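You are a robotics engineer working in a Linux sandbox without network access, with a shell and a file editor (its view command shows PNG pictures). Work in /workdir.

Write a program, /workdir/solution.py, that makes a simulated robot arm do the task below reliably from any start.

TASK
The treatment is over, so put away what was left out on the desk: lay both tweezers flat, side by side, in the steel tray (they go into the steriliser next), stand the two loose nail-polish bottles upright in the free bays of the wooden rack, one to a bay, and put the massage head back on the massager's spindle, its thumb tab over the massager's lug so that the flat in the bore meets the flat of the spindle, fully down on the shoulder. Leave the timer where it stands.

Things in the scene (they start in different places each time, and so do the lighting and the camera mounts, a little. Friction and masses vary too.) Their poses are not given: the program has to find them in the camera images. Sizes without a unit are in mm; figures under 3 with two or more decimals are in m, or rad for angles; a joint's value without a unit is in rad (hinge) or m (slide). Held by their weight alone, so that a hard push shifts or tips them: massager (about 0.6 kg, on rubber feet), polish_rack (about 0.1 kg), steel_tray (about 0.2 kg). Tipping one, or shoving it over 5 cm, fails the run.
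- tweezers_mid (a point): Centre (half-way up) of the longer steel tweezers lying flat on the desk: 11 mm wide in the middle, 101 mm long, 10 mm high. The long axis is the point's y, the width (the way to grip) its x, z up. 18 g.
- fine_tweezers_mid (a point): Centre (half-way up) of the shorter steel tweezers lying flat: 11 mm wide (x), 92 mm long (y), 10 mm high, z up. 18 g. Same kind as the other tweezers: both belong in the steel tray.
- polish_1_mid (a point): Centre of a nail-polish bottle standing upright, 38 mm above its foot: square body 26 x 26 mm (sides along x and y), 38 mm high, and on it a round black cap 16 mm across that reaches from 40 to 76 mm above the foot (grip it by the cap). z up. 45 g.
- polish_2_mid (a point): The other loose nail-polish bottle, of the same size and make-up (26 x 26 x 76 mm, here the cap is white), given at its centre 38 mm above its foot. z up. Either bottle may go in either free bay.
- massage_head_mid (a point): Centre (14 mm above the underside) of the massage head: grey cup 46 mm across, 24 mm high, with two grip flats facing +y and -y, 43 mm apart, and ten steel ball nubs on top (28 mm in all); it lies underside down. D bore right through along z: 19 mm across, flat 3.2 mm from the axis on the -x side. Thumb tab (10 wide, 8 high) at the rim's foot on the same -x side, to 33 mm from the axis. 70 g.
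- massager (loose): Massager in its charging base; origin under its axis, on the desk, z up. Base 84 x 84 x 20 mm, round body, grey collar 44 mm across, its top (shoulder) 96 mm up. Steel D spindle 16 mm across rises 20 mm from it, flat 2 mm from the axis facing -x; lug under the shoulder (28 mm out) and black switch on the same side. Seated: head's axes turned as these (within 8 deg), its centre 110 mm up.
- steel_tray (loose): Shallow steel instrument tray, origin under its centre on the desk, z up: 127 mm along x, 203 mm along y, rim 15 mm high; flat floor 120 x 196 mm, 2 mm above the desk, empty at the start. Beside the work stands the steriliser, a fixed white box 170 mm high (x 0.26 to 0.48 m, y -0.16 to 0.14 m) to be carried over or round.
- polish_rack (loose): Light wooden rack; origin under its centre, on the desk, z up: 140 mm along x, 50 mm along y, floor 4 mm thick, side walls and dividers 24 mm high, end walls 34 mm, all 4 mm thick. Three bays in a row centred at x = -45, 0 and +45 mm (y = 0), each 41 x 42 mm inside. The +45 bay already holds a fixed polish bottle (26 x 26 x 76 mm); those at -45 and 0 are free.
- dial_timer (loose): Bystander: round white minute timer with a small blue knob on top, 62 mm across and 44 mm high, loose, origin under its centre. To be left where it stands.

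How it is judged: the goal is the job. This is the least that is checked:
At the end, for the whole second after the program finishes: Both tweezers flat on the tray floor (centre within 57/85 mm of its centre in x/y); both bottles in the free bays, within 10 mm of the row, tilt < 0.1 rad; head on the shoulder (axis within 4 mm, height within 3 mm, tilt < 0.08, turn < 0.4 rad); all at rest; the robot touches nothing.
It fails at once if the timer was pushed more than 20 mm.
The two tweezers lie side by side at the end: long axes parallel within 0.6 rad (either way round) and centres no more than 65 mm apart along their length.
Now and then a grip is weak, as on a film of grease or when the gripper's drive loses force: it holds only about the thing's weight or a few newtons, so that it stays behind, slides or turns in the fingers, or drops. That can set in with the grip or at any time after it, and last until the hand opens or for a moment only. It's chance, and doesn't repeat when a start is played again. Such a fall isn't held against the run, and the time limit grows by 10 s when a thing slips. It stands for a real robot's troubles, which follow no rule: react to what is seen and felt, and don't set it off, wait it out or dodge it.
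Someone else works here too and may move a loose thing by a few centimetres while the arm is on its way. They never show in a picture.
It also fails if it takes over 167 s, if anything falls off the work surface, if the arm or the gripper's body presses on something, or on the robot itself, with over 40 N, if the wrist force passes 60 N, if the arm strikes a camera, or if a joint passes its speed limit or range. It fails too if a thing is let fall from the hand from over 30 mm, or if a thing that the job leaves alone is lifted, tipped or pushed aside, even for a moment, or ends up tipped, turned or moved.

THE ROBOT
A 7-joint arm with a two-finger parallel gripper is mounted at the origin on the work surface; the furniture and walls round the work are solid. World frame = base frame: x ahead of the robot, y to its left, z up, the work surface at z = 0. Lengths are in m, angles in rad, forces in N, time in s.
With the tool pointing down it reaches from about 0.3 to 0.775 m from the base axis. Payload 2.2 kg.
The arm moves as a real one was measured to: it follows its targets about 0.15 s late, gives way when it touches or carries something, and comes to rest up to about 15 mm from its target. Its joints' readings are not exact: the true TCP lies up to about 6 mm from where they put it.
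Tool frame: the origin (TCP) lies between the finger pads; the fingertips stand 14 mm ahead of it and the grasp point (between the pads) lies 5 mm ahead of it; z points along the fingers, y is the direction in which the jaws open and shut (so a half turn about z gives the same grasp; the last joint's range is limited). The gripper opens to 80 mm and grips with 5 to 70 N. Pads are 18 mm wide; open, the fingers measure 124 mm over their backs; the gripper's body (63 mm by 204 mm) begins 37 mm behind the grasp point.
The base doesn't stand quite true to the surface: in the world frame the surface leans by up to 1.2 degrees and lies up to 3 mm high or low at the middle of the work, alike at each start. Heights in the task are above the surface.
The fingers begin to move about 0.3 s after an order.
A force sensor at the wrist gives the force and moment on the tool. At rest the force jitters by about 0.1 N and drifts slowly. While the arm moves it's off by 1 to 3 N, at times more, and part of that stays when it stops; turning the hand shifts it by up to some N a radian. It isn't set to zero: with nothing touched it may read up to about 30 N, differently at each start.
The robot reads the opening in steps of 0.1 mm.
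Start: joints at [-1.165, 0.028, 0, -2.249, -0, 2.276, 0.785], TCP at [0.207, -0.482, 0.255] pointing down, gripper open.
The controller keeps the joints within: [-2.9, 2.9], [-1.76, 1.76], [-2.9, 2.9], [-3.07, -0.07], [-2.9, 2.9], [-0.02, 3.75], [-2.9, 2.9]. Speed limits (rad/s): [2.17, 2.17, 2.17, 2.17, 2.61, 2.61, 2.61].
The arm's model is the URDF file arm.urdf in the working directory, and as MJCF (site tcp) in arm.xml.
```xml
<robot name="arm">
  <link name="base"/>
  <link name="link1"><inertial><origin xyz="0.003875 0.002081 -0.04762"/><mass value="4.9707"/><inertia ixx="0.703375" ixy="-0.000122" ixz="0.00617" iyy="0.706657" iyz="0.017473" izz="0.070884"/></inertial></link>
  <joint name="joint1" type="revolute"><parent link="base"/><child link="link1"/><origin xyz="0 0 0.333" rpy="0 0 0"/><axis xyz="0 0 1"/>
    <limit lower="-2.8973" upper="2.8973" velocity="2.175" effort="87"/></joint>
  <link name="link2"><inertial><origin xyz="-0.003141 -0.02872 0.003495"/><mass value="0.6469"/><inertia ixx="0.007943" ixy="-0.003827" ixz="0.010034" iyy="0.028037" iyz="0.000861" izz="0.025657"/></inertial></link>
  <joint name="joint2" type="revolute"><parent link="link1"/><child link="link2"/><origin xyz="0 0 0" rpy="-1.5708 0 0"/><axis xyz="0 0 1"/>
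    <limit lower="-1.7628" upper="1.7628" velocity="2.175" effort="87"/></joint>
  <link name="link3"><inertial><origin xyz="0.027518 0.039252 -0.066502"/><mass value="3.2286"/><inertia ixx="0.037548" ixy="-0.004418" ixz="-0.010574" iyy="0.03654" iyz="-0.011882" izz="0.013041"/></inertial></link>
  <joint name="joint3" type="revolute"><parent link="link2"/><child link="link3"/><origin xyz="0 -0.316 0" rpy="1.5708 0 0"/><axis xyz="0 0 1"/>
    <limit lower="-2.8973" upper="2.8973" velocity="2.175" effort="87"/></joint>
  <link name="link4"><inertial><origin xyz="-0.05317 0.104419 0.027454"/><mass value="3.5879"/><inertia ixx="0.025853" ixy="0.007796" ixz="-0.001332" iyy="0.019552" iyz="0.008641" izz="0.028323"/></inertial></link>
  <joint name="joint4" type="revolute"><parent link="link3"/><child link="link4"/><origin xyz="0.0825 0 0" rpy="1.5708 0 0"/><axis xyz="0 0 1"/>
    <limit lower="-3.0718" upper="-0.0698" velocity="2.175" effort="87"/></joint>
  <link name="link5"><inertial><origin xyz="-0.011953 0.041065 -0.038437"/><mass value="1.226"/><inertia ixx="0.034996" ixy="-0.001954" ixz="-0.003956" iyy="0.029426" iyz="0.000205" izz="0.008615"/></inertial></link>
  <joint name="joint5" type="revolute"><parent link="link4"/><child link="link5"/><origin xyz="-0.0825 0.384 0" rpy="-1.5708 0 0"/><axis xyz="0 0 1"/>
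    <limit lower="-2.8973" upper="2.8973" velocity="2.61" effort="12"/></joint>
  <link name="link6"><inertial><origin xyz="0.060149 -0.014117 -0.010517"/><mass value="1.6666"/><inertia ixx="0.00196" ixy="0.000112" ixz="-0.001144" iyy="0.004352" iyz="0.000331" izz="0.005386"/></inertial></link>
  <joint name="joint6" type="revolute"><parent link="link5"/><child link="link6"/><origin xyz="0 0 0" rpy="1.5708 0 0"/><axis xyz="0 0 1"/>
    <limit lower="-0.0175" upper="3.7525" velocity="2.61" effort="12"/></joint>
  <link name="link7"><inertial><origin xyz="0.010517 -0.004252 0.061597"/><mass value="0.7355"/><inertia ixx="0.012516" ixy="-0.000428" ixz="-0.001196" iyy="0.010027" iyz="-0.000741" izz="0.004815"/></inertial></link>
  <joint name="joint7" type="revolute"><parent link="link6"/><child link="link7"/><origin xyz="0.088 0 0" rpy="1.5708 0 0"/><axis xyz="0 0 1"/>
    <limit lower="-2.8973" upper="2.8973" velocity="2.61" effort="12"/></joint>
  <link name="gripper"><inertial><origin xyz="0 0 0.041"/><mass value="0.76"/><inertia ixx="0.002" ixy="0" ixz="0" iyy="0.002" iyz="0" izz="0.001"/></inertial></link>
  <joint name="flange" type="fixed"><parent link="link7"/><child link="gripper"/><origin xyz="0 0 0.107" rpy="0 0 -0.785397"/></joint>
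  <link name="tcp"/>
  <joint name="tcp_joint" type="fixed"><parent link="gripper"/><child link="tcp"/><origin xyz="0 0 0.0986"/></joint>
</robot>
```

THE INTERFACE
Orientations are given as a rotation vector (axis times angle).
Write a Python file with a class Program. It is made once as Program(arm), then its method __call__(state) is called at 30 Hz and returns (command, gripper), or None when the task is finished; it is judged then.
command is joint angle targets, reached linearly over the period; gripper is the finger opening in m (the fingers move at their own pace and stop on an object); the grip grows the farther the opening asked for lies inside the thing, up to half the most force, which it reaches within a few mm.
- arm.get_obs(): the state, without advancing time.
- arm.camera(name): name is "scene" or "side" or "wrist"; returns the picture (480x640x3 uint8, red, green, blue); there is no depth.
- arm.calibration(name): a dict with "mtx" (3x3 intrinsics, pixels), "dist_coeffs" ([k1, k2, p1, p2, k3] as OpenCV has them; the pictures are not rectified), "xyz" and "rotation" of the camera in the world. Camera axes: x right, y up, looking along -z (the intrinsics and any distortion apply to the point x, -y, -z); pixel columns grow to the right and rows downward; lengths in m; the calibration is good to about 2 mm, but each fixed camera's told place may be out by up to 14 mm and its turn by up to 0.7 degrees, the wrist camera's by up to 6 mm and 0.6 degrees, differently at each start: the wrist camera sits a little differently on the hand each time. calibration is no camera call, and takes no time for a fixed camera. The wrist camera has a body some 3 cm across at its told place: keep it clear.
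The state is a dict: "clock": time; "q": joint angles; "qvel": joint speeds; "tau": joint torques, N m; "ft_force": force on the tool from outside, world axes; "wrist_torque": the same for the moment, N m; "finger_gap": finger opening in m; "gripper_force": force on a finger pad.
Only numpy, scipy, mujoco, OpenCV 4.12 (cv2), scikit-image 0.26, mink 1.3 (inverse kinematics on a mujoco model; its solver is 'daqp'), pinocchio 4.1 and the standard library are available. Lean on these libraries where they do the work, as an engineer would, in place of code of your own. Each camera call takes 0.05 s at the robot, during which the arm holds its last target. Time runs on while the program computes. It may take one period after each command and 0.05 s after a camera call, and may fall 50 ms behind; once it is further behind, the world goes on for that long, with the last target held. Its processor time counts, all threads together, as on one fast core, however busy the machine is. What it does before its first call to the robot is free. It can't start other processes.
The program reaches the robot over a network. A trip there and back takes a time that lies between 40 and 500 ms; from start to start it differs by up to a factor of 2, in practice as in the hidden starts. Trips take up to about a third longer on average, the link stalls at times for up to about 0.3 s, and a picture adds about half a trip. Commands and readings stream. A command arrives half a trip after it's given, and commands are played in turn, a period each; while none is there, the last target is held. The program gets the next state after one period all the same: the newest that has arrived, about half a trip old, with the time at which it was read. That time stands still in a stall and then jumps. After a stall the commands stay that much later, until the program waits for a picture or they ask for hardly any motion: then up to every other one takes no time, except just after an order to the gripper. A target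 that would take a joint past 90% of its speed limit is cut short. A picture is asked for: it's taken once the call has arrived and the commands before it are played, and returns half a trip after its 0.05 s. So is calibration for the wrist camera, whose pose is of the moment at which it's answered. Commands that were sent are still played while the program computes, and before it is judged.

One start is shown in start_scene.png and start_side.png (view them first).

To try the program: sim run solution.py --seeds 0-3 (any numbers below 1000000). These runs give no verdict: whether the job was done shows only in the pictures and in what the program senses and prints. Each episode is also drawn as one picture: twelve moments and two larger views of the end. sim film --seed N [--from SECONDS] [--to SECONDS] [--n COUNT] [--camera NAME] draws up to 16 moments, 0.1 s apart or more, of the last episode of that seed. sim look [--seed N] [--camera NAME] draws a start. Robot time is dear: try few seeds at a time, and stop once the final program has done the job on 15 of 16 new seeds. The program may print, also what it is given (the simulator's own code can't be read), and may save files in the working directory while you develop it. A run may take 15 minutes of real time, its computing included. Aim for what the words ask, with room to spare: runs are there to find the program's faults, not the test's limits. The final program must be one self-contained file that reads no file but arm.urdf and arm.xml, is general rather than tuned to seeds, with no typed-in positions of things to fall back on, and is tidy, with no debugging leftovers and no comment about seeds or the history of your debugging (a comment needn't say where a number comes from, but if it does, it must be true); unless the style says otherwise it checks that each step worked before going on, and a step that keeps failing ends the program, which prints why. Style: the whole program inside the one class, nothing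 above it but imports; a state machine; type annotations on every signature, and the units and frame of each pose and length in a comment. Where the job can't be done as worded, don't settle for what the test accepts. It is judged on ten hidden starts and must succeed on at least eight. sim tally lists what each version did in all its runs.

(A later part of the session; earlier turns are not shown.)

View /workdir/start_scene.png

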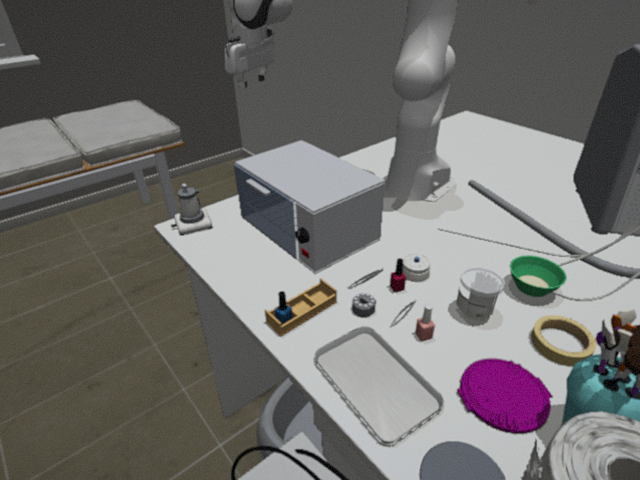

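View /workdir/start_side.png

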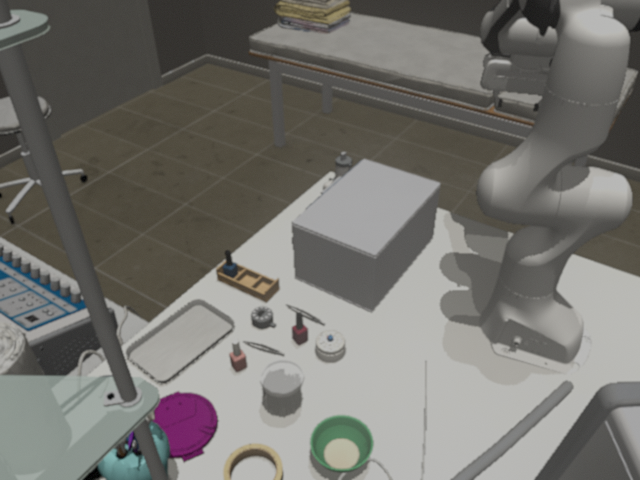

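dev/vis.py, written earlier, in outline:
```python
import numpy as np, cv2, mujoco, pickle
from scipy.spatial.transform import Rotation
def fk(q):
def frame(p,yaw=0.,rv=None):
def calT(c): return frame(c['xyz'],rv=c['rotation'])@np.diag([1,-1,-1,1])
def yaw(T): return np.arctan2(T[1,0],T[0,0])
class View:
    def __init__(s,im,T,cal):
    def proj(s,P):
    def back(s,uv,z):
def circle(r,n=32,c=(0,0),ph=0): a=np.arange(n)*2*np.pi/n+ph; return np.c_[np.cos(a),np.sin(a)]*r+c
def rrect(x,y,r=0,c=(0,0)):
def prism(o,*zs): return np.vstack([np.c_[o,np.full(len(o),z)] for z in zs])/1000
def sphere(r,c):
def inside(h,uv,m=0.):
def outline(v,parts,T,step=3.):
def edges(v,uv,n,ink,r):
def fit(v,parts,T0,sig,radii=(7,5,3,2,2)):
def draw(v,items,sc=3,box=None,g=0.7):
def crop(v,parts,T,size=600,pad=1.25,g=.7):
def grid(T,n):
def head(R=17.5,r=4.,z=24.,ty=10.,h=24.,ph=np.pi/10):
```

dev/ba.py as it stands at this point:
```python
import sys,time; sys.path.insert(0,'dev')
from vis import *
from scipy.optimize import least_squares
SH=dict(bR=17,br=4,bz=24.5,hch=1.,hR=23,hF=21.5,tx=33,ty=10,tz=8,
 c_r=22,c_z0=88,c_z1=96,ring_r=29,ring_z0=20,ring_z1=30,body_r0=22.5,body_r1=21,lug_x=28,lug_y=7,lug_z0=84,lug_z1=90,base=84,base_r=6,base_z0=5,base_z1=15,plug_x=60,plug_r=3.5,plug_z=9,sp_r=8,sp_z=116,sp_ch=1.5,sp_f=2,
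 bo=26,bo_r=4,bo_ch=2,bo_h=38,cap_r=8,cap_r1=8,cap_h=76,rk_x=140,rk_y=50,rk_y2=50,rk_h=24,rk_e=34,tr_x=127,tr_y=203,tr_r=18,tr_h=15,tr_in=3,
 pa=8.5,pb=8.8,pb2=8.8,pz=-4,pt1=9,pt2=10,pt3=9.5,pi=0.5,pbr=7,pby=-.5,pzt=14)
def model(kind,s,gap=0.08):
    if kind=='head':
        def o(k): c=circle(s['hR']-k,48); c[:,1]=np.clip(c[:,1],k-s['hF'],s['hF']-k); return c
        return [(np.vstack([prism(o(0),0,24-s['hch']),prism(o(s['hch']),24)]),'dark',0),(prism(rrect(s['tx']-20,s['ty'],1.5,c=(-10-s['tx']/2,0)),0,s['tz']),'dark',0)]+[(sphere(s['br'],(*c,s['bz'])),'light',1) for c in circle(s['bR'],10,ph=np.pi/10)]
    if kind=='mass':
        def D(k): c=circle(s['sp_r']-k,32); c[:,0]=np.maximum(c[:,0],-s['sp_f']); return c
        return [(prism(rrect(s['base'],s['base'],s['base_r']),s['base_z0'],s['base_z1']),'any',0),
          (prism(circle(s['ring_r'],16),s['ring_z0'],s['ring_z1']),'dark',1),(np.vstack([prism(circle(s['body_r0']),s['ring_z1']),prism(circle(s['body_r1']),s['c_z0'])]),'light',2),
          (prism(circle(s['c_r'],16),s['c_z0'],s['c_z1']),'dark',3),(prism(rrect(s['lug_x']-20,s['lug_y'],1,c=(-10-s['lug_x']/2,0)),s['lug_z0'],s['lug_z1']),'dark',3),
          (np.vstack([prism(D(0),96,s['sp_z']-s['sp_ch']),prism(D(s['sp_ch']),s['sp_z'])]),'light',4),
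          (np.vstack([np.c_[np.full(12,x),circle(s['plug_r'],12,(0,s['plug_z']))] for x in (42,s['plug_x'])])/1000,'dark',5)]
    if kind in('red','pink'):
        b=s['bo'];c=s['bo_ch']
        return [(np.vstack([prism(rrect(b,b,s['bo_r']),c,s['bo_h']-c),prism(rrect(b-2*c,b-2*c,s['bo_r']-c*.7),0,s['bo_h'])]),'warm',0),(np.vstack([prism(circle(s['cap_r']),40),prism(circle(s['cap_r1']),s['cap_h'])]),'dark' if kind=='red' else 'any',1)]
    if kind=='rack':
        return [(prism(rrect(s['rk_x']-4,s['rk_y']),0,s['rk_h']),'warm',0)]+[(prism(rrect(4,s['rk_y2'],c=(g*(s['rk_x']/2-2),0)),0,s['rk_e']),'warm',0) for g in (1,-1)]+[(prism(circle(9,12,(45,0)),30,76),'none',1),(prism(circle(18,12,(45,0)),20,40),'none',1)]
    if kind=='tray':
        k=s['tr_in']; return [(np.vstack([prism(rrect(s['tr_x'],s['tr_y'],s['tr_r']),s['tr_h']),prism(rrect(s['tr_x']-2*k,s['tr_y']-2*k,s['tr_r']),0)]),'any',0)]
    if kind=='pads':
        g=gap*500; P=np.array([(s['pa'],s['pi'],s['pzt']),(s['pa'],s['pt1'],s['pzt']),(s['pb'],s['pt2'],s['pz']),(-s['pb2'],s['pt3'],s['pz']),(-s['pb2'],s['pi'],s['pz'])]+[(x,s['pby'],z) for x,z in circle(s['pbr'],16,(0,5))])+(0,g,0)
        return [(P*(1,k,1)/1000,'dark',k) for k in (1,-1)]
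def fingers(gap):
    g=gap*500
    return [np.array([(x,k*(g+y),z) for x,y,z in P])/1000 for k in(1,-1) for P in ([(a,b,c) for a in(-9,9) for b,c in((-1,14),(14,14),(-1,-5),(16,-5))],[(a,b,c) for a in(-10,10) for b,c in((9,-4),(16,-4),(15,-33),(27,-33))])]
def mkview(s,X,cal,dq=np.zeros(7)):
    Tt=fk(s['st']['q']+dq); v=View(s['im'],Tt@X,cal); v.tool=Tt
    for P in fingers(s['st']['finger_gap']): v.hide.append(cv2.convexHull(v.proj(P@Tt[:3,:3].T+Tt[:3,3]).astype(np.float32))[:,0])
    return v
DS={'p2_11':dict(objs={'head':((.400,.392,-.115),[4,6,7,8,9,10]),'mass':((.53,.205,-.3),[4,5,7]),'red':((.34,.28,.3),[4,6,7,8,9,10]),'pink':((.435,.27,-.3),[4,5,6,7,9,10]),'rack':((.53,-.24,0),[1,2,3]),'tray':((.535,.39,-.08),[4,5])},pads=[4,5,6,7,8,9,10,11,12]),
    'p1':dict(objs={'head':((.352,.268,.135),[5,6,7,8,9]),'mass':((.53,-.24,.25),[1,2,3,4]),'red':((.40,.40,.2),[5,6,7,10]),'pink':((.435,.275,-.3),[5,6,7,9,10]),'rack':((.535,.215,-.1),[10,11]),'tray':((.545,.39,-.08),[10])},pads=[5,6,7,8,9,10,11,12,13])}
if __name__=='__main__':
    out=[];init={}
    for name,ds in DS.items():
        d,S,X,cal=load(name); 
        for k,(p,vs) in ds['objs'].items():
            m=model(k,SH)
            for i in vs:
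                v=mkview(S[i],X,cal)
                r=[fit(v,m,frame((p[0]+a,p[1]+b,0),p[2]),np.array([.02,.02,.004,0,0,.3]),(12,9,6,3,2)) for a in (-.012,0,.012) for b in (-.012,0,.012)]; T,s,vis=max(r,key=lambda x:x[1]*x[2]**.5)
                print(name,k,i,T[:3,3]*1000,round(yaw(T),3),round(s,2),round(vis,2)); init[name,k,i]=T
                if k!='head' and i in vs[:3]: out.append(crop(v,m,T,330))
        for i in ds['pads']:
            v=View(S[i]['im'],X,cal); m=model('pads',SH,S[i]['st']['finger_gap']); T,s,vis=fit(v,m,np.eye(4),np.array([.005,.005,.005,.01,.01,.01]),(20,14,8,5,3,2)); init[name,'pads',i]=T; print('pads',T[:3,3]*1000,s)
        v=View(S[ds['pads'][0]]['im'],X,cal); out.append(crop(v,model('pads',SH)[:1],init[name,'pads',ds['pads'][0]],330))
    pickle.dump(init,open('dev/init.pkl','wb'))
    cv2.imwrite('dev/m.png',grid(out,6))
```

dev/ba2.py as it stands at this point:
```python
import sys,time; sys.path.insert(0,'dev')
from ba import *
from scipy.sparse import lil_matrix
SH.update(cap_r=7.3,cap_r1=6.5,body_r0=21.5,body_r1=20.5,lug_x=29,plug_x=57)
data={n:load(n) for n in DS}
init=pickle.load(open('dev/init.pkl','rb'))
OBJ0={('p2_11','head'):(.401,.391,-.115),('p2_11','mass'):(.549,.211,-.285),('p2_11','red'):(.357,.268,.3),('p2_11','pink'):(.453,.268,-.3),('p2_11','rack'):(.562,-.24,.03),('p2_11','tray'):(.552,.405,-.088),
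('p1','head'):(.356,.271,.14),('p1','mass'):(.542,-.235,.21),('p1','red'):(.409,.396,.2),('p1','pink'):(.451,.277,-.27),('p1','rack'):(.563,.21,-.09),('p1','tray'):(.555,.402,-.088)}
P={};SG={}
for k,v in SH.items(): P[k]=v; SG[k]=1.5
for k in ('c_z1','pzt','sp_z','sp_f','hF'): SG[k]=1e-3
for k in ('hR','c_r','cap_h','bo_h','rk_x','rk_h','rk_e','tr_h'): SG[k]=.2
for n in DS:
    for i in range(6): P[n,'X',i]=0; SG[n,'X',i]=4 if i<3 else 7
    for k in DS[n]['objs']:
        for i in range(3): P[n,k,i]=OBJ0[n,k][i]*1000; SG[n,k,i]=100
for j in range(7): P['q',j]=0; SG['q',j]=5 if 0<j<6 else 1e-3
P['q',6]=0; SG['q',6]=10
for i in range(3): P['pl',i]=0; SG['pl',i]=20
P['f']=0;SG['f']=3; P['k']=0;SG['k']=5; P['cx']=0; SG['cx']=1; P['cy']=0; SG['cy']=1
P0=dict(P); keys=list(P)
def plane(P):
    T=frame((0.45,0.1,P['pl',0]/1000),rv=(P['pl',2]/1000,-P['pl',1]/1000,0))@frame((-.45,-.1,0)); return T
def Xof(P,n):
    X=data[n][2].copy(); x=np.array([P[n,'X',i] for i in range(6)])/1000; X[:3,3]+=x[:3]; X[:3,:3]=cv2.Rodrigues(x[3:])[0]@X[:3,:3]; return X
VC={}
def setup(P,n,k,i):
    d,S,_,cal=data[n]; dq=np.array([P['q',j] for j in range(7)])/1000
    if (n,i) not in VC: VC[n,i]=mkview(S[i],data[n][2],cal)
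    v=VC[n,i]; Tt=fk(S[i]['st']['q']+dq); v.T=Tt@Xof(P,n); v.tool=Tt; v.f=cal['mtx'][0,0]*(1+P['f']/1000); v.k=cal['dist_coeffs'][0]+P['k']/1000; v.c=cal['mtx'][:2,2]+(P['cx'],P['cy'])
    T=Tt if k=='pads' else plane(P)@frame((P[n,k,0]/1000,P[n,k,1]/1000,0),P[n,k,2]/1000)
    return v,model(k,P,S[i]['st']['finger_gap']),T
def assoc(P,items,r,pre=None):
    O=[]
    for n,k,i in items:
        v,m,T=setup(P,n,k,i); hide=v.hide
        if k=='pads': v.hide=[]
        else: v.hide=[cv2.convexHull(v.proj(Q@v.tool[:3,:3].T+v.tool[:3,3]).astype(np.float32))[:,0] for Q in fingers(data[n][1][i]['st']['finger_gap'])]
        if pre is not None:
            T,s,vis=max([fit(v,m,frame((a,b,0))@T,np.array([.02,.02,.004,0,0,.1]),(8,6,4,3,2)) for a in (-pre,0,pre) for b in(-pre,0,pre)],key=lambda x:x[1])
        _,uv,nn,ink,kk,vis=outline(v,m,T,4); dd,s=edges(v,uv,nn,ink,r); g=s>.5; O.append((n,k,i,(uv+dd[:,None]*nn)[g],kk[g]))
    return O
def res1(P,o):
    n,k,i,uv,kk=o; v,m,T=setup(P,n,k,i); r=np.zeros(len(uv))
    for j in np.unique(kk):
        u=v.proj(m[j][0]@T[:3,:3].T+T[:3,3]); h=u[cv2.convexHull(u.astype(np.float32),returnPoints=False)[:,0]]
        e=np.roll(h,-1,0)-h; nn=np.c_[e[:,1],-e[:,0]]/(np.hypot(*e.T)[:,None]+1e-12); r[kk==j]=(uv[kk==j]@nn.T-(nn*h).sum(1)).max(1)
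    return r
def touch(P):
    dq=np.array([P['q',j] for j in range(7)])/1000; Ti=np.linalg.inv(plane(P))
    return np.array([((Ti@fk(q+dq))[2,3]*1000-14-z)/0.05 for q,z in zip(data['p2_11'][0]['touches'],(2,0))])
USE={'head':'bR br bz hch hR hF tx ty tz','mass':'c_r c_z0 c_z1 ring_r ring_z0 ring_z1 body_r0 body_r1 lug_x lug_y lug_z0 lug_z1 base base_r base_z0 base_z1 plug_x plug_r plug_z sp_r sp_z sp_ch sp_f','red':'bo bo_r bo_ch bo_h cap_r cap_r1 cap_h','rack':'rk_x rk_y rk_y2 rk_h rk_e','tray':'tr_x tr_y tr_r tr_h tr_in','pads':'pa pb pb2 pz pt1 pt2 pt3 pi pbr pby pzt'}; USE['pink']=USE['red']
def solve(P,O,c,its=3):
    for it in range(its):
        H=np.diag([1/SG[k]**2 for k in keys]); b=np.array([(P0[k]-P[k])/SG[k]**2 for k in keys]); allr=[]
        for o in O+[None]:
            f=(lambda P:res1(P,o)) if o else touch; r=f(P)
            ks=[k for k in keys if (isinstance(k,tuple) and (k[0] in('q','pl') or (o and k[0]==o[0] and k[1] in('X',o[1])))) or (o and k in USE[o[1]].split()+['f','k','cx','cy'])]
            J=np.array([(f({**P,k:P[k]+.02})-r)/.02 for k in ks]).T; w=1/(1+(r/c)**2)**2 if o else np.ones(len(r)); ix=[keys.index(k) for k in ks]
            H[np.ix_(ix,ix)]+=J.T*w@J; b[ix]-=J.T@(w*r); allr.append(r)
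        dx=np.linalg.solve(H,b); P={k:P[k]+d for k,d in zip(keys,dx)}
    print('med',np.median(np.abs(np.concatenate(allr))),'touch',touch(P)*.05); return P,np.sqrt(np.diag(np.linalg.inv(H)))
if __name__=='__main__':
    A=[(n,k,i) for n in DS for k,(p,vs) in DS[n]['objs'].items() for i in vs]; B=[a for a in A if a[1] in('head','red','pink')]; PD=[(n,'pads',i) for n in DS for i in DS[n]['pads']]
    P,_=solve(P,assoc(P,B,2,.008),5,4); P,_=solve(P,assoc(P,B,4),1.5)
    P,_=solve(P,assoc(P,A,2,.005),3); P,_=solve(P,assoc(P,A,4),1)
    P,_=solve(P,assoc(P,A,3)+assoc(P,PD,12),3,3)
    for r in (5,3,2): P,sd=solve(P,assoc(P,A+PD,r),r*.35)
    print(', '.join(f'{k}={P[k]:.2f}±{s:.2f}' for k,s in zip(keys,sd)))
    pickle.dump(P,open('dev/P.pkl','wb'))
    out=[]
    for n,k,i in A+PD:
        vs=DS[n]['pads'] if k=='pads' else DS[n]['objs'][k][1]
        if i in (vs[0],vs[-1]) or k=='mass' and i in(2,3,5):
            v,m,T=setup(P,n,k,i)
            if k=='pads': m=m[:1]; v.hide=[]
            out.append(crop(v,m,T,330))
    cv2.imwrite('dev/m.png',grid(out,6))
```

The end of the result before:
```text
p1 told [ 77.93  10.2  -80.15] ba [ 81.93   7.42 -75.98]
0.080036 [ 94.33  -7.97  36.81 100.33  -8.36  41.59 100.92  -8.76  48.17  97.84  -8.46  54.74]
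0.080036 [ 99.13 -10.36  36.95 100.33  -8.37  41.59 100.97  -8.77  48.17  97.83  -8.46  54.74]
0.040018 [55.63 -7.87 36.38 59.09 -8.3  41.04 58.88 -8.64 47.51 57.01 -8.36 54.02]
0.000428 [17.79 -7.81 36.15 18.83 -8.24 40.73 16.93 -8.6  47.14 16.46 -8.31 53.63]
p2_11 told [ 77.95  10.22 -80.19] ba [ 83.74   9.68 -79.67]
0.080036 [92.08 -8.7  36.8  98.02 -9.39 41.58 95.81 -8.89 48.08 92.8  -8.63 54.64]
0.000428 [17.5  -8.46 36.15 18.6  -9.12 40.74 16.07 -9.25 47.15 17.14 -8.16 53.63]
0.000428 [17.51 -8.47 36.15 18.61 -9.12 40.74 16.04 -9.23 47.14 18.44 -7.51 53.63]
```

```bash
cd /workdir && python - <<'E'
s=open('dev/ba.py').read()
a=s.index("    if kind=='pads':"); b=s.index("def fingers")
s=s[:a]+'''    if kind=='pads':
        g=gap*500; o=[]
        for k in (1,-1):
            o+=[(np.array([(s['pa'],k*(g+y),z) for y in (0,s['pt1']) for z in (s['pzt'],s['pz'])])/1000,'dark',k),
                (np.array([(x,k*(g+y),s['pz']) for y in (0,s['pt2']) for x in (s['pa'],-s['pa'])])/1000,'dark',k),
                (np.array([(x,k*(g+y),z) for y in (-2,2) for x in (-11,11) for z in(-6,16)])/1000,'none',k),
                (np.array([(x,k*(g+y),s['pz']) for y in (0,12) for x in (s['pa']-1,s['pa']+1)])/1000,'none',k)]
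        return o
'''+s[b:]
open('dev/ba.py','w').write(s)
E
cat > dev/ba3.py <<'E'
import sys; sys.path.insert(0,'dev')
from ba2 import *
import ba2
P=pickle.load(open('dev/P.pkl','rb'))
for k,v in dict(pa=8.75,pt1=9,pt2=7.85,pz=-3.9,pzt=13.6).items(): P[k]=P0[k]=v; SG[k]=.3
for j in range(1,7): SG['q',j]=15
SG['cx']=SG['cy']=.3
A=[(n,k,i) for n in DS for k,(p,vs) in DS[n]['objs'].items() for i in vs if k!='tray']; PD=[(n,'pads',i) for n in DS for i in DS[n]['pads']]
for r in (4,3,2,2): P,sd=solve(P,assoc(P,A+PD,r),r*.35)
print(', '.join(f'{k}={P[k]:.2f}±{s:.2f}' for k,s in zip(keys,sd)))
pickle.dump(P,open('dev/P3.pkl','wb'))
for n,k,i in A:
    v,m,T=setup(P,n,k,i); T2,s,vis=fit(v,m,T,np.array([.01,.01,1e-4,0,0,.1]),(3,2,2)); T3,s,vis=fit(v,m,T,np.array([.01,.01,.01,0,0,.1]),(3,2,2)); print(n,k,i,(T2-T)[:2,3]*1000,(T3-T)[:3,3]*1000,round(s,2))
for n,k,i in PD:
    v,m,T=setup(P,n,k,i); v.hide=[]; T2,s,vis=fit(v,m,T,np.array([.005,.005,.005,.007,.007,.007]),(3,2,2)); E=np.linalg.inv(T)@T2; print(n,i,E[:3,3]*1000,cv2.Rodrigues(E[:3,:3])[0].ravel()*1000,round(s,2))
for n in DS:
    Q,_=solve(P,assoc(P,[a for a in A+PD if a[0]==n],2),.7); print(n,[round(Q['q',j],1) for j in range(7)],[round(Q['pl',j],1) for j in range(3)])
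E
time OMP_NUM_THREADS=1 python dev/ba3.py
```

```text
med 0.2637562411440513 touch [ 0.02 -0.03]
med 0.24813767440454626 touch [ 0.02 -0.02]
med 0.2224170216313155 touch [ 0.01 -0.01]
med 0.2141829730410798 touch [ 0.01 -0.01]
bR=16.57±0.04, br=3.90±0.03, bz=23.86±0.14, hch=2.94±0.20, hR=22.89±0.04, hF=21.50±0.00, tx=32.66±0.19, ty=9.10±0.33, tz=6.31±0.46, c_r=21.91±0.04, c_z0=87.96±0.34, c_z1=96.00±0.00, ring_r=30.95±0.07, ring_z0=20.33±0.36, ring_z1=28.72±0.63, body_r0=20.88±0.14, body_r1=23.59±0.18, lug_x=28.40±0.15, lug_y=7.64±0.25, lug_z0=86.70±0.41, lug_z1=93.31±0.43, base=85.02±0.14, base_r=8.46±0.37, base_z0=6.86±0.37, base_z1=12.97±0.40, plug_x=55.74±0.16, plug_r=3.87±0.08, plug_z=9.49±0.45, sp_r=7.79±0.08, sp_z=116.00±0.00, sp_ch=1.67±0.30, sp_f=2.00±0.00, bo=25.15±0.10, bo_r=4.17±0.21, bo_ch=3.42±0.21, bo_h=38.02±0.18, cap_r=7.73±0.05, cap_r1=6.18±0.05, cap_h=75.73±0.18, rk_x=139.63±0.13, rk_y=49.41±0.09, rk_y2=48.02±0.30, rk_h=23.84±0.15, rk_e=33.77±0.16, tr_x=127.00±1.50, tr_y=203.00±1.50, tr_r=18.00±1.50, tr_h=15.00±0.20, tr_in=3.00±1.50, pa=8.56±0.05, pb=8.80±1.50, pb2=8.80±1.50, pz=-3.82±0.14, pt1=9.15±0.04, pt2=7.82±0.03, pt3=9.50±1.50, pi=0.50±1.50, pbr=7.00±1.50, pby=-0.50±1.50, pzt=13.57±0.19, ('p2_11', 'X', 0)=5.43±0.09, ('p2_11', 'X', 1)=-0.29±0.08, ('p2_11', 'X', 2)=0.42±0.21, ('p2_11', 'X', 3)=8.25±0.54, ('p2_11', 'X', 4)=3.05±0.69, ('p2_11', 'X', 5)=2.93±0.87, ('p2_11', 'head', 0)=396.40±0.54, ('p2_11', 'head', 1)=392.93±0.46, ('p2_11', 'head', 2)=-140.61±3.52, ('p2_11', 'mass', 0)=542.97±0.38, ('p2_11', 'mass', 1)=213.84±0.59, ('p2_11', 'mass', 2)=-291.70±2.62, ('p2_11', 'red', 0)=350.85±0.40, ('p2_11', 'red', 1)=272.69±0.41, ('p2_11', 'red', 2)=285.71±11.42, ('p2_11', 'pink', 0)=447.25±0.41, ('p2_11', 'pink', 1)=269.23±0.49, ('p2_11', 'pink', 2)=-329.80±9.16, ('p2_11', 'rack', 0)=564.63±0.41, ('p2_11', 'rack', 1)=-233.77±0.63, ('p2_11', 'rack', 2)=7.82±1.74, ('p2_11', 'tray', 0)=552.00±100.00, ('p2_11', 'tray', 1)=405.00±100.00, ('p2_11',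 'tray', 2)=-88.00±100.00, ('p1', 'X', 0)=3.64±0.08, ('p1', 'X', 1)=-2.60±0.08, ('p1', 'X', 2)=4.05±0.22, ('p1', 'X', 3)=-8.72±0.55, ('p1', 'X', 4)=2.49±0.71, ('p1', 'X', 5)=3.37±0.84, ('p1', 'head', 0)=349.63±0.40, ('p1', 'head', 1)=274.04±0.41, ('p1', 'head', 2)=120.91±3.00, ('p1', 'mass', 0)=543.97±0.39, ('p1', 'mass', 1)=-229.15±0.59, ('p1', 'mass', 2)=189.95±2.41, ('p1', 'red', 0)=405.10±0.54, ('p1', 'red', 1)=395.16±0.46, ('p1', 'red', 2)=178.72±15.61, ('p1', 'pink', 0)=443.72±0.42, ('p1', 'pink', 1)=278.52±0.49, ('p1', 'pink', 2)=-287.94±9.78, ('p1', 'rack', 0)=556.09±0.39, ('p1', 'rack', 1)=213.60±0.63, ('p1', 'rack', 2)=-98.14±1.97, ('p1', 'tray', 0)=555.00±100.00, ('p1', 'tray', 1)=402.00±100.00, ('p1', 'tray', 2)=-88.00±100.00, ('q', 0)=0.00±0.00, ('q', 1)=8.37±1.26, ('q', 2)=3.33±0.88, ('q', 3)=4.97±1.09, ('q', 4)=20.80±0.33, ('q', 5)=-11.75±0.51, ('q', 6)=8.38±0.98, ('pl', 0)=-3.52±0.46, ('pl', 1)=15.63±0.96, ('pl', 2)=-1.29±0.26, f=0.87±0.99, k=-0.98±1.04, cx=0.18±0.22, cy=0.20±0.26
p2_11 head 4 [-0.34  0.07] [-0.08 -0.06  0.45] 0.61
p2_11 head 6 [ 0.05 -0.03] [-0.01  0.05 -0.26] 0.62
p2_11 head 7 [0.01 0.04] [-0.02  0.03  1.17] 0.66
p2_11 head 8 [-0.03 -0.02] [ 0.14  0.1  -0.45] 0.6
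p2_11 head 9 [ 0.06 -0.06] [ 0.06  0.12 -0.3 ] 0.59
p2_11 head 10 [-0.    0.01] [-0.02  0.04 -0.06] 0.59
p2_11 mass 4 [0.03 0.1 ] [0.05 0.14 0.14] 0.72
p2_11 mass 5 [-0.03 -0.03] [-0.06 -0.09 -0.26] 0.72
p2_11 mass 7 [-0.06  0.05] [ 0.26 -0.32 -0.62] 0.53
p2_11 red 4 [-0.17 -0.05] [-3.56 -0.28 -5.12] 0.85
p2_11 red 6 [-0.28 -0.13] [-2.33 -0.37 -5.14] 0.92
p2_11 red 7 [-0.11 -0.48] [-0.84 -2.54 -5.19] 0.91
p2_11 red 8 [ 0.42 -0.27] [ 1.43 -1.02 -5.04] 0.9
p2_11 red 9 [-0.2   0.21] [-0.79  0.88 -4.26] 0.91
p2_11 red 10 [0.09 0.02] [-0.25 -0.09 -0.71] 0.83
p2_11 pink 4 [-0.18 -0.04] [ 0.01 -0.01  0.42] 0.71
p2_11 pink 5 [ 0.22 -0.14] [-0.58 -0.14 -1.6 ] 0.75
p2_11 pink 6 [0.07 0.02] [-0.06 -0.08 -1.25] 0.83
p2_11 pink 7 [0.02 0.12] [-0.12  0.46  0.75] 0.77
p2_11 pink 9 [ 0.08 -0.03] [ 0.3   0.11 -1.35] 0.83
p2_11 pink 10 [-0.07  0.02] [-0.18  0.34  1.39] 0.81
p2_11 rack 1 [-0.24  0.02] [-0.24  0.03 -0.25] 0.97
p2_11 rack 2 [ 0.12 -0.06] [ 0.18 -0.06  0.14] 0.98
p2_11 rack 3 [-0.03  0.07] [ 0.05  0.14 -0.32] 0.9
p1 head 5 [-0.29 -0.1 ] [-0.39 -0.12 -0.23] 0.64
p1 head 6 [-0.04  0.03] [-0.07  0.02 -0.11] 0.9
p1 head 7 [-0.   -0.18] [-0.01 -0.25 -0.18] 0.76
p1 head 8 [ 0.01 -0.03] [0.02 0.09 0.23] 0.85
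p1 head 9 [-0.    0.05] [-0.    0.04 -0.01] 0.88
p1 mass 1 [0.22 0.03] [ 0.26 -0.03  0.7 ] 0.59
p1 mass 2 [-0.02 -0.04] [-0.01 -0.04  0.06] 0.58
p1 mass 3 [-0.06  0.01] [-0.07  0.15 -0.36] 0.7
p1 mass 4 [0.2  0.08] [ 0.26 -0.01  0.82] 0.62
p1 red 5 [-0.56  0.33] [-2.42  1.79 -6.2 ] 0.88
p1 red 6 [0.02 0.04] [-0.41  1.44 -3.91] 0.91
p1 red 7 [ 0.02 -0.03] [ 0.52  0.05 -3.02] 0.9
p1 red 10 [ 0.14 -0.05] [-2.67  0.39 -3.96] 0.89
p1 pink 5 [ 0.03 -0.04] [-0.25 -0.08 -1.13] 0.93
p1 pink 6 [-0.02 -0.08] [-0.1   0.02  1.64] 0.95
p1 pink 7 [ 0.03 -0.26] [ 0.31 -0.6  -0.98] 0.83
p1 pink 9 [0.01 0.06] [-0.07  0.19  1.74] 0.91
p1 pink 10 [0.6  0.35] [2.7  1.6  4.26] 0.79
p1 rack 10 [-0.22  0.27] [-0.01 -0.72 -2.02] 0.95
p1 rack 11 [-0.04  0.18] [ 0.02 -0.   -1.16] 0.96
p2_11 4 [ 0.01 -0.03  0.03] [-0.69 -0.06  1.13] 0.77
p2_11 5 [ 0.03 -0.03  0.03] [-0.94 -0.06  1.27] 0.79
p2_11 6 [ 0.01 -0.03  0.  ] [-0.63  0.03  0.93] 0.79
p2_11 7 [ 0.01  0.06 -0.01] [ 0.67 -0.1  -0.14] 0.8
p2_11 8 [-0.01  0.02 -0.01] [-0.33 -0.19  0.55] 0.81
p2_11 9 [0.   0.02 0.03] [0.5  0.04 0.35] 0.73
p2_11 10 [-0.   -0.02  0.01] [-0.44  0.01  0.87] 0.81
p2_11 11 [ 0.08  0.01 -0.03] [-0.41 -0.06 -0.13] 0.76
p2_11 12 [0.02 0.01 0.03] [-0.25 -0.09 -0.23] 0.75
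p1 5 [-0.    0.01  0.02] [ 0.46 -0.05 -0.19] 0.8
p1 6 [-0.01  0.01  0.01] [ 0.6  -0.17 -0.42] 0.82
p1 7 [0.01 0.01 0.02] [ 0.46 -0.02 -0.15] 0.82
p1 8 [0.01 0.01 0.01] [ 0.44 -0.22 -0.27] 0.81
p1 9 [-0.01  0.01  0.02] [ 0.53 -0.15 -0.21] 0.81
p1 10 [0.02 0.02 0.03] [ 1.05 -0.1  -0.56] 0.83
p1 11 [-0.    0.01  0.01] [ 0.63 -0.06 -0.23] 0.82
p1 12 [-0.08 -0.01  0.09] [ 0.07  0.05 -0.11] 0.79
p1 13 [-0.4  -0.04  0.36] [0. 0. 0.] 0.78
med 0.21661030614438914 touch [ 0.01 -0.01]
p2_11 [np.float64(0.0), np.float64(6.5), np.float64(0.6), np.float64(5.1), np.float64(20.4), np.float64(-11.8), np.float64(11.3)] [np.float64(-2.8), np.float64(19.1), np.float64(-0.6)]
med 0.19152558721880364 touch [ 0.01 -0.01]
p1 [np.float64(0.0), np.float64(5.1), np.float64(4.5), np.float64(3.3), np.float64(21.2), np.float64(-11.7), np.float64(6.0)] [np.float64(-2.4), np.float64(17.4), np.float64(-0.5)]

real	0m28.886s
user	0m28.613s
sys	0m0.216s
```

```bash
cd /workdir && cat > dev/c4.py <<'E'
import sys; sys.path.insert(0,'dev')
from ba2 import *
P=pickle.load(open('dev/P3.pkl','rb')); PL=plane(P)
print(PL)
def V(n,i):
    v,_,_=setup(P,n,'pads',i); import copy; v=copy.copy(v); v.T=np.linalg.inv(PL)@v.T; return v
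def tri(*obs):
    A=[];b=[]
    for (n,i),uv in obs:
        v=V(n,i); o=v.T[:3,3]; d=v.back(uv,0)-o; d/=np.linalg.norm(d); M=np.eye(3)-np.outer(d,d); A.append(M); b.append(M@o)
    x=np.linalg.lstsq(np.vstack(A),np.concatenate(b),rcond=None); return x[0]*1000,np.sqrt(x[1])*1000
def rect(v,z,x0=.2,x1=.65,y0=.05,y1=.55,s=.0006):
    X,Y=np.meshgrid(np.arange(x0,x1,s),np.arange(y0,y1,s),indexing='ij'); uv=v.proj(np.stack([X,Y,X*0+z],-1)).astype(np.float32)
    o=cv2.remap((255*(v.im[...,::-1]/255.)**.7).astype(np.uint8),uv,None,cv2.INTER_CUBIC)
    for x in np.arange(x0,x1,.05): cv2.line(o,(0,int((x-x0)/s)),(2000,int((x-x0)/s)),(0,0,255),1); cv2.putText(o,f'{x:.2f}',(0,int((x-x0)/s)-2),0,.45,(0,255,255))
    for y in np.arange(y0,y1,.05): cv2.line(o,(int((y-y0)/s),0),(int((y-y0)/s),2000),(0,0,255),1); cv2.putText(o,f'{y:.2f}',(int((y-y0)/s),12),0,.45,(0,255,255))
    return o
if __name__=='__main__':
    s='p2_11'
    print('ster front corner foot',V(s,6).back((537,108),0),'back',V(s,6).back((497,345),0),'far',V(s,1).back((245,233),0))
    print('ster top',V(s,4).back((603,365),.17),V(s,1).back((193,345),.17), 'handle',V(s,1).back((50,300),.14))
    print('knob timer',tri(((s,6),(372,344)),((s,7),(174,307)),((s,8),(202,95)),((s,9),(461,194))))
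    print('cup top',tri(((s,4),(190,447)),((s,8),(520,70)),((s,9),(365,425))))
    print('ster knob',tri(((s,4),(592,288)),(('p1',11),(568,340))))
    cv2.imwrite('dev/m.png',grid([rect(V(s,6),0.003),rect(V('p1',6),0.003),rect(V(s,8),0.08),rect(V(s,4),0.0)],2))
E
python dev/c4.py
```

View /workdir/dev/m.png

```text
[[ 1.    0.   -0.02  0.  ]
 [ 0.    1.    0.   -0.  ]
 [ 0.02 -0.    1.   -0.01]
 [ 0.    0.    0.    1.  ]]
ster front corner foot [0.46 0.13 0.  ] back [0.25 0.13 0.  ] far [ 0.46 -0.16  0.  ]
ster top [0.46 0.14 0.17] [ 0.46 -0.16  0.17] handle [ 0.47 -0.07  0.14]
knob timer (array([283.6 , 250.96,  37.3 ]), array([0.84]))
cup top (array([282.34, 417.91,  71.71]), array([2.37]))
ster knob (array([472.62, 115.58, 107.85]), array([0.48]))
```

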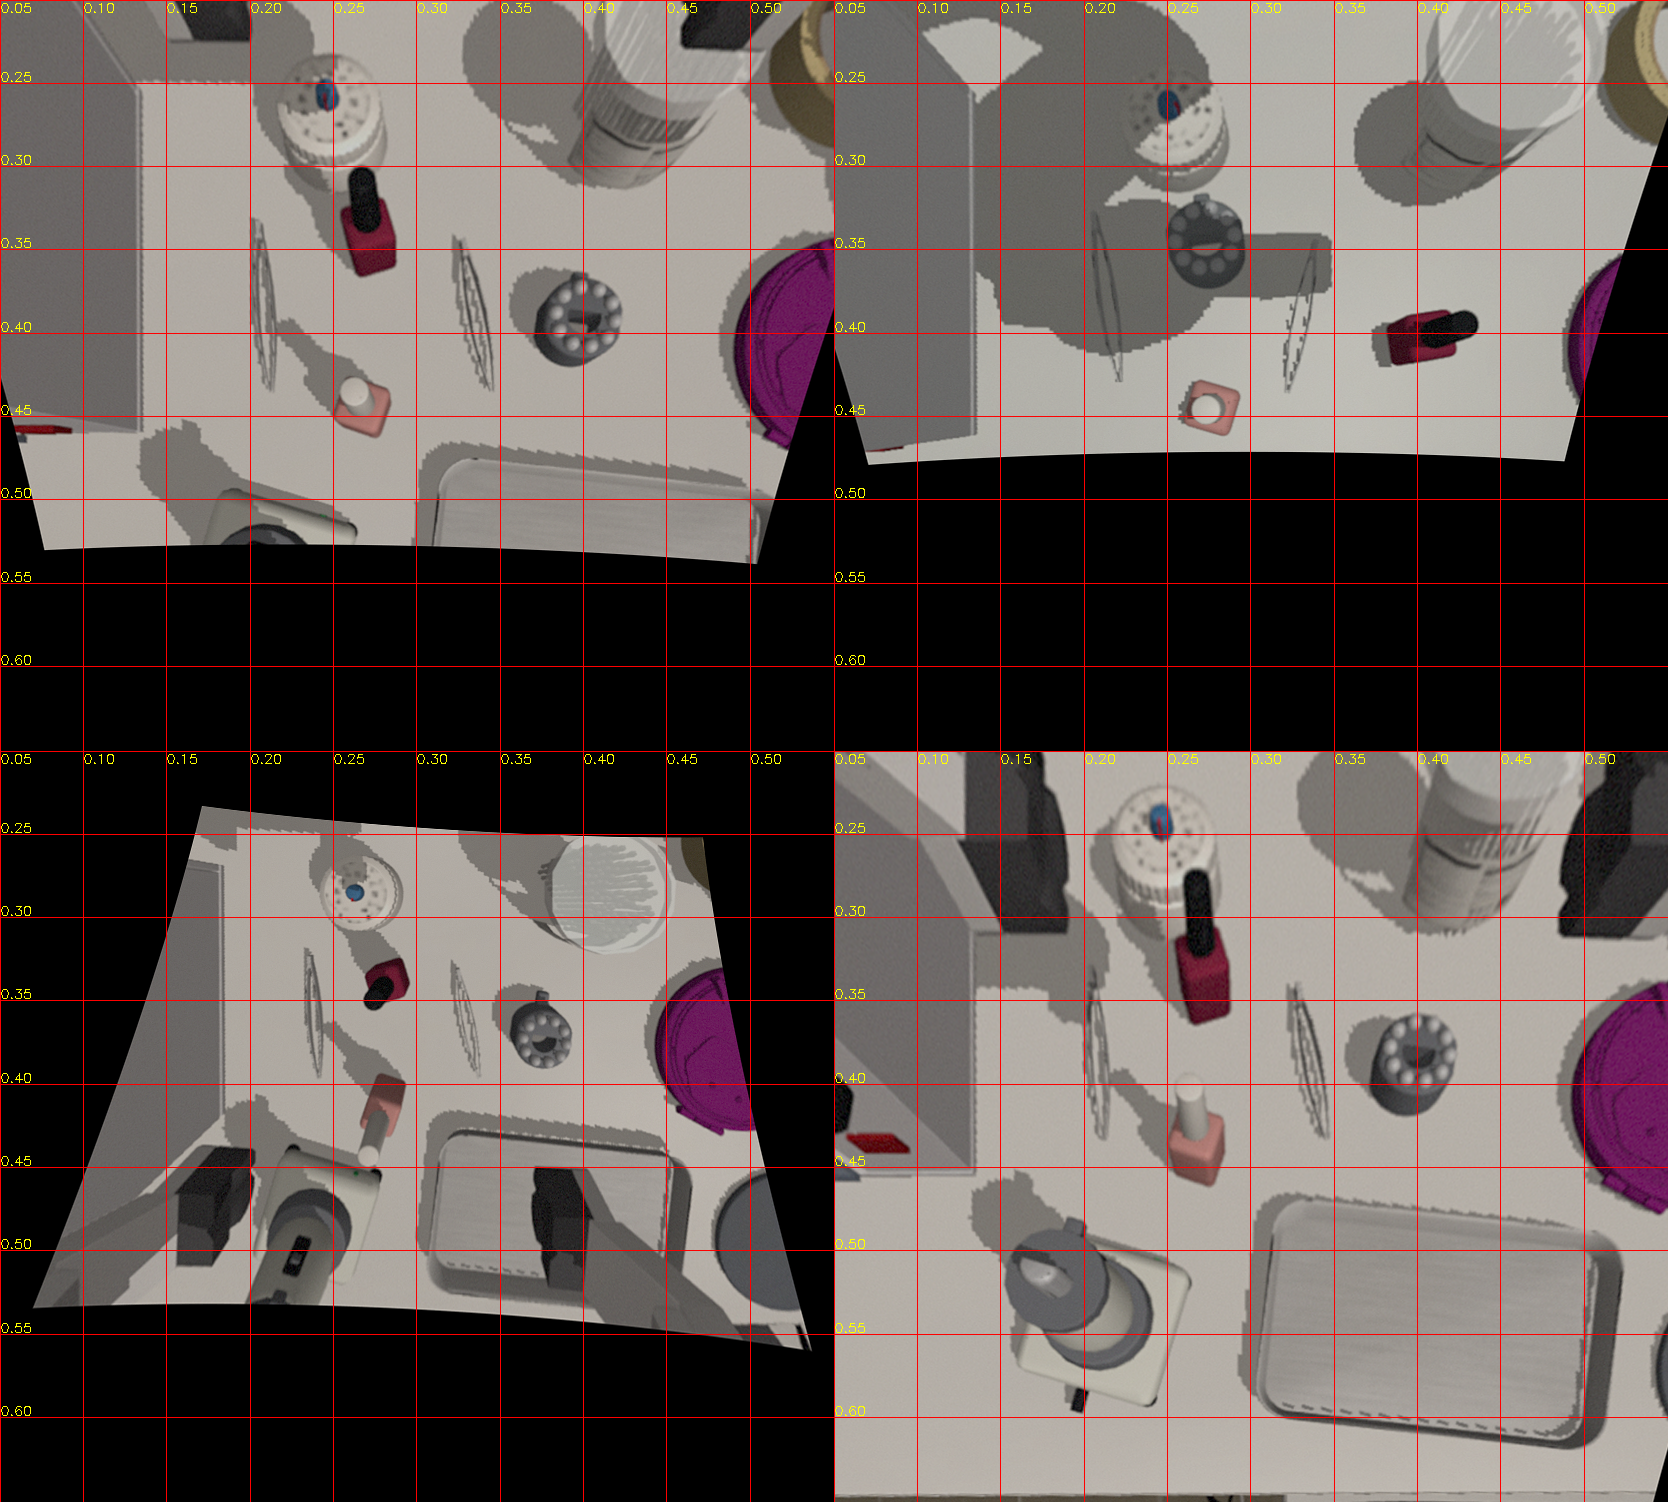

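```bash
cd /workdir && for s in $(seq 14 37); do f=$(sim look --seed $s --camera side | sed 's/picture: //'); cp $f dev/look_side_$s.png; done
cat > dev/c5.py <<'E'
import sys; sys.path.insert(0,'dev')
from vis import *
ims=[cv2.resize(cv2.imread(f'dev/look_side_{s}.png')[245:425,185:375],None,fx=1.75,fy=1.75,interpolation=cv2.INTER_CUBIC) for s in range(14,38)]
cv2.imwrite('dev/m.png',grid(ims,6))
d,S,X,cal=load('p1')
print([(round(l[0]['clock'],2),l[2],round(l[0]['finger_gap']*1000,1)) for l in d['log'][-80:-40:2]])
for n,i,pts in (('p2_11',4,dict(pink=(345,250),red=(340,345),lid=(60,290),switch=(552,264),knob=(364,418),door=(620,248),mass=(385,110),tray=(180,150))),('p2_11',1,dict(wood=(338,120),wood2=(312,120),blue=(312,35),floor=(550,200),door=(100,270))),('p2_11',6,dict(tape=(60,320),pink=(335,120),red=(345,245),green=(190,460),knob=(372,344))),('p1',10,dict(pink=(450,295),red=(292,340),wood=(560,160),wood2=(535,220),blue=(575,65),lid=(90,330))),('p1',6,dict(knob=(358,286),red=(160,110),pink=(320,62),tape=(35,320)))):
    im=cv2.GaussianBlur(load(n)[1][i]['im'].astype(np.float32),(0,0),1.5); L=np.log(im+12); c=np.dstack([L[...,0]-L[...,1],L[...,1]-L[...,2]]); g=im.mean(2); w=np.median(c[g>np.percentile(g,60)],0)
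    print(n,i,w,{k:c[y,x]-w for k,(x,y) in pts.items()})
E
python dev/c5.py | sed 's/array//g; s/, dtype=float32//g'
```

View /workdir/dev/m.png

```text
[(45.16, 0.08, 80.0), (45.19, 0.04, 80.0), (45.26, 0.04, 80.0), (45.35, 0.04, 80.0), (45.42, 0.04, 80.0), (45.47, 0.04, 80.0), (45.52, 0.04, 80.0), (45.56, 0.04, 80.0), (45.67, 0.04, 80.0), (45.74, 0.04, 79.8), (45.83, 0.04, 73.8), (45.88, 0.04, 69.1), (45.98, 0.04, 60.1), (46.02, 0.04, 55.2), (46.07, 0.04, 51.0), (46.15, 0.04, 43.0), (46.23, 0.04, 40.6), (46.3, 0.04, 40.1), (46.37, 0.04, 40.0), (46.42, 0.04, 40.0)]
p2_11 4 [0.04 0.06] {'pink': ([0.4 , 0.01]), 'red': ([ 1.17, -0.49]), 'lid': ([ 1.31, -1.21]), 'switch': ([ 1.49, -0.15]), 'knob': ([ 0.02, -0.39]), 'door': ([-0.1 , -0.15]), 'mass': ([-0.01,  0.03]), 'tray': ([-0.  , -0.01])}
p2_11 1 [0.04 0.05] {'wood': ([0.26, 0.37]), 'wood2': ([0.28, 0.36]), 'blue': ([-0.58, -0.39]), 'floor': ([0.07, 0.17]), 'door': ([-0.11, -0.14])}
p2_11 6 [0.04 0.06] {'tape': ([0., 0.]), 'pink': ([0.39, 0.01]), 'red': ([ 1.12, -0.45]), 'green': ([-0.82,  0.43]), 'knob': ([-0.02, -0.37])}
p1 10 [0.01 0.05] {'pink': ([0.36, 0.01]), 'red': ([ 0.92, -0.36]), 'wood': ([0.28, 0.33]), 'wood2': ([0.26, 0.27]), 'blue': ([-0.42, -0.34]), 'lid': ([ 1.33, -1.25])}
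p1 6 [0.01 0.05] {'knob': ([-0.48, -0.35]), 'red': ([ 0.83, -0.31]), 'pink': ([0.41, 0.01]), 'tape': ([0.1 , 0.31])}
```

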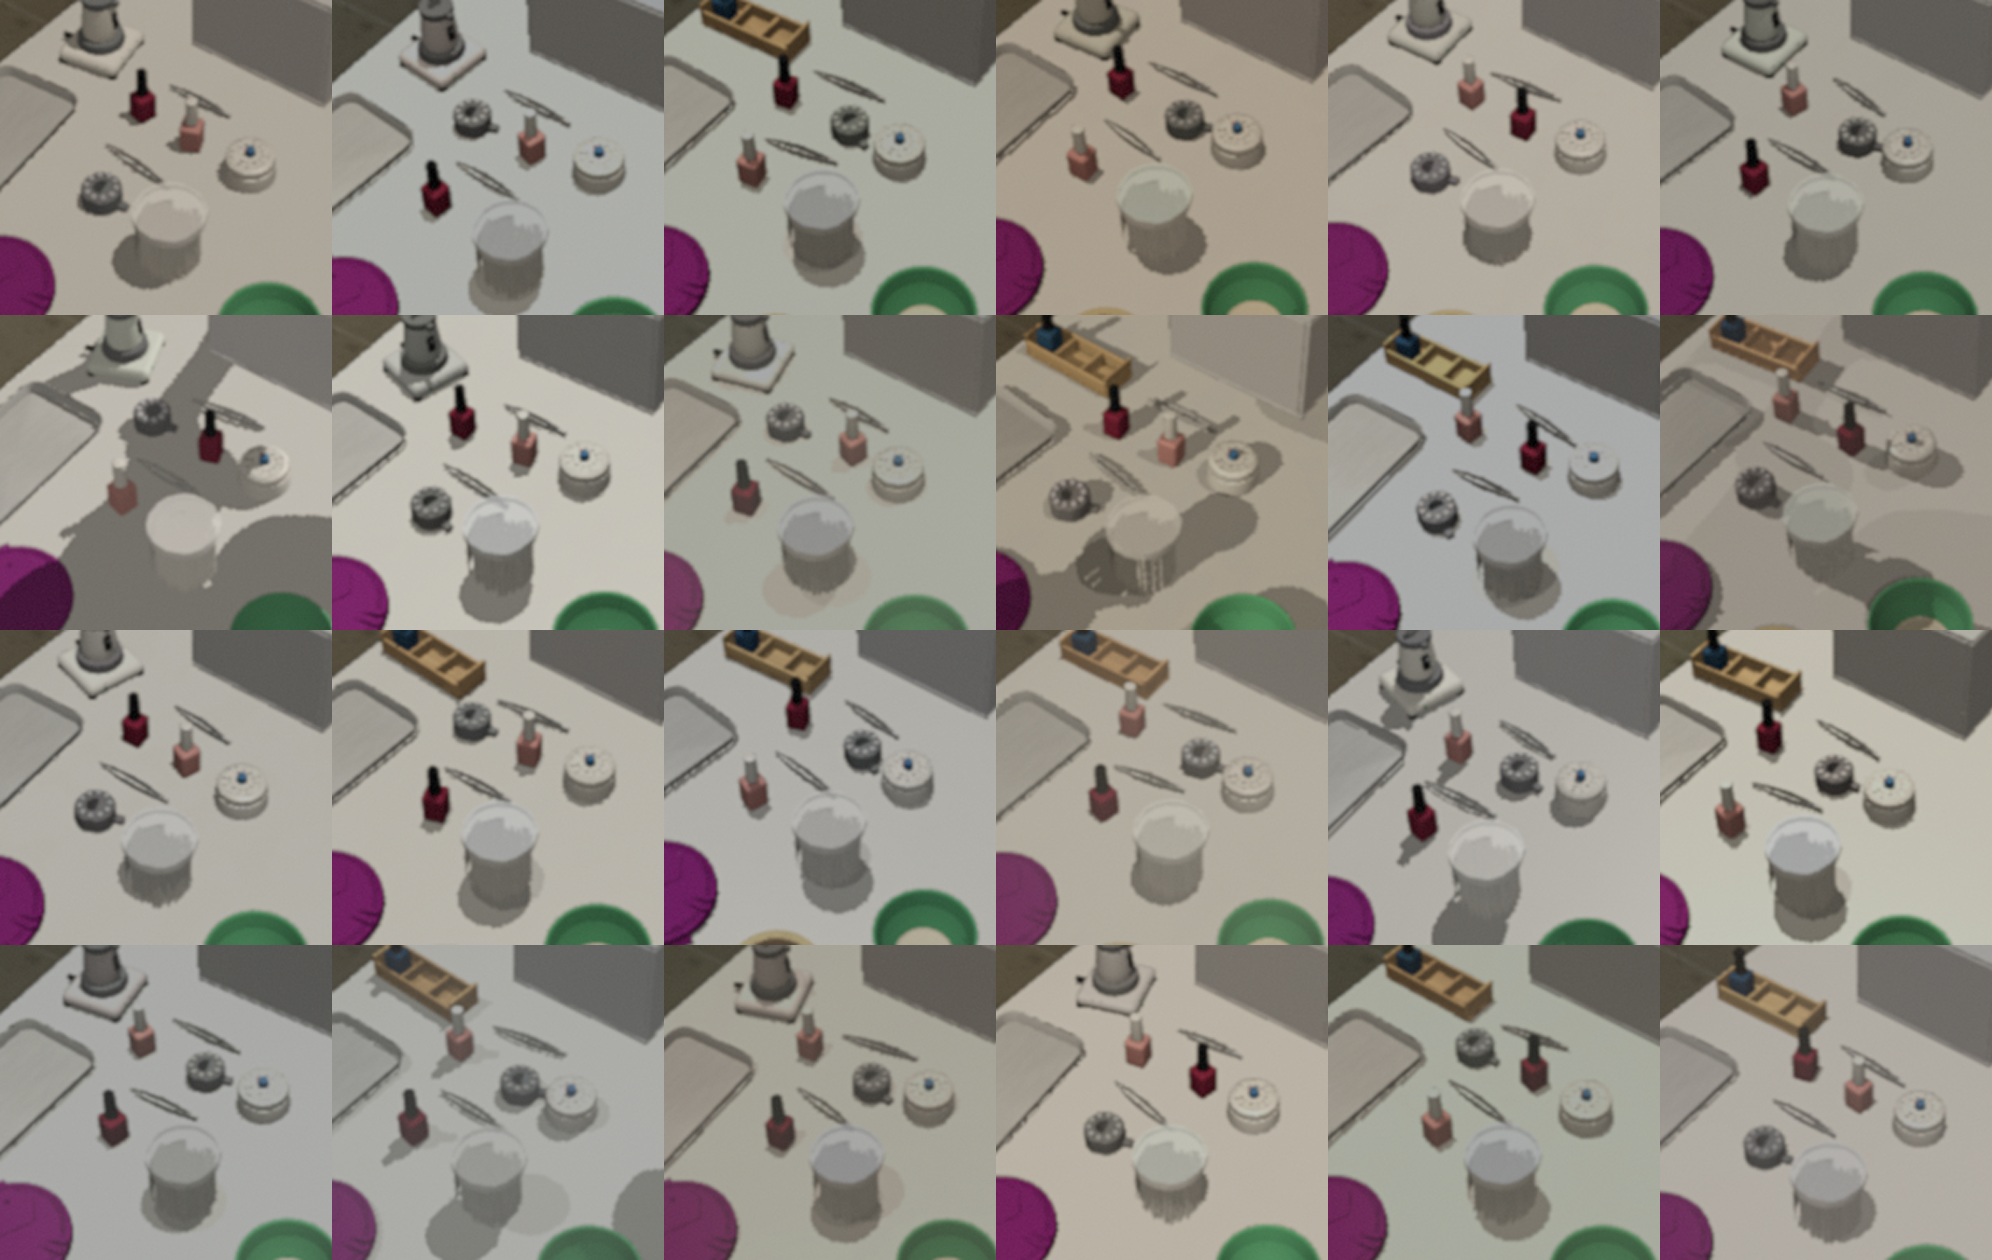

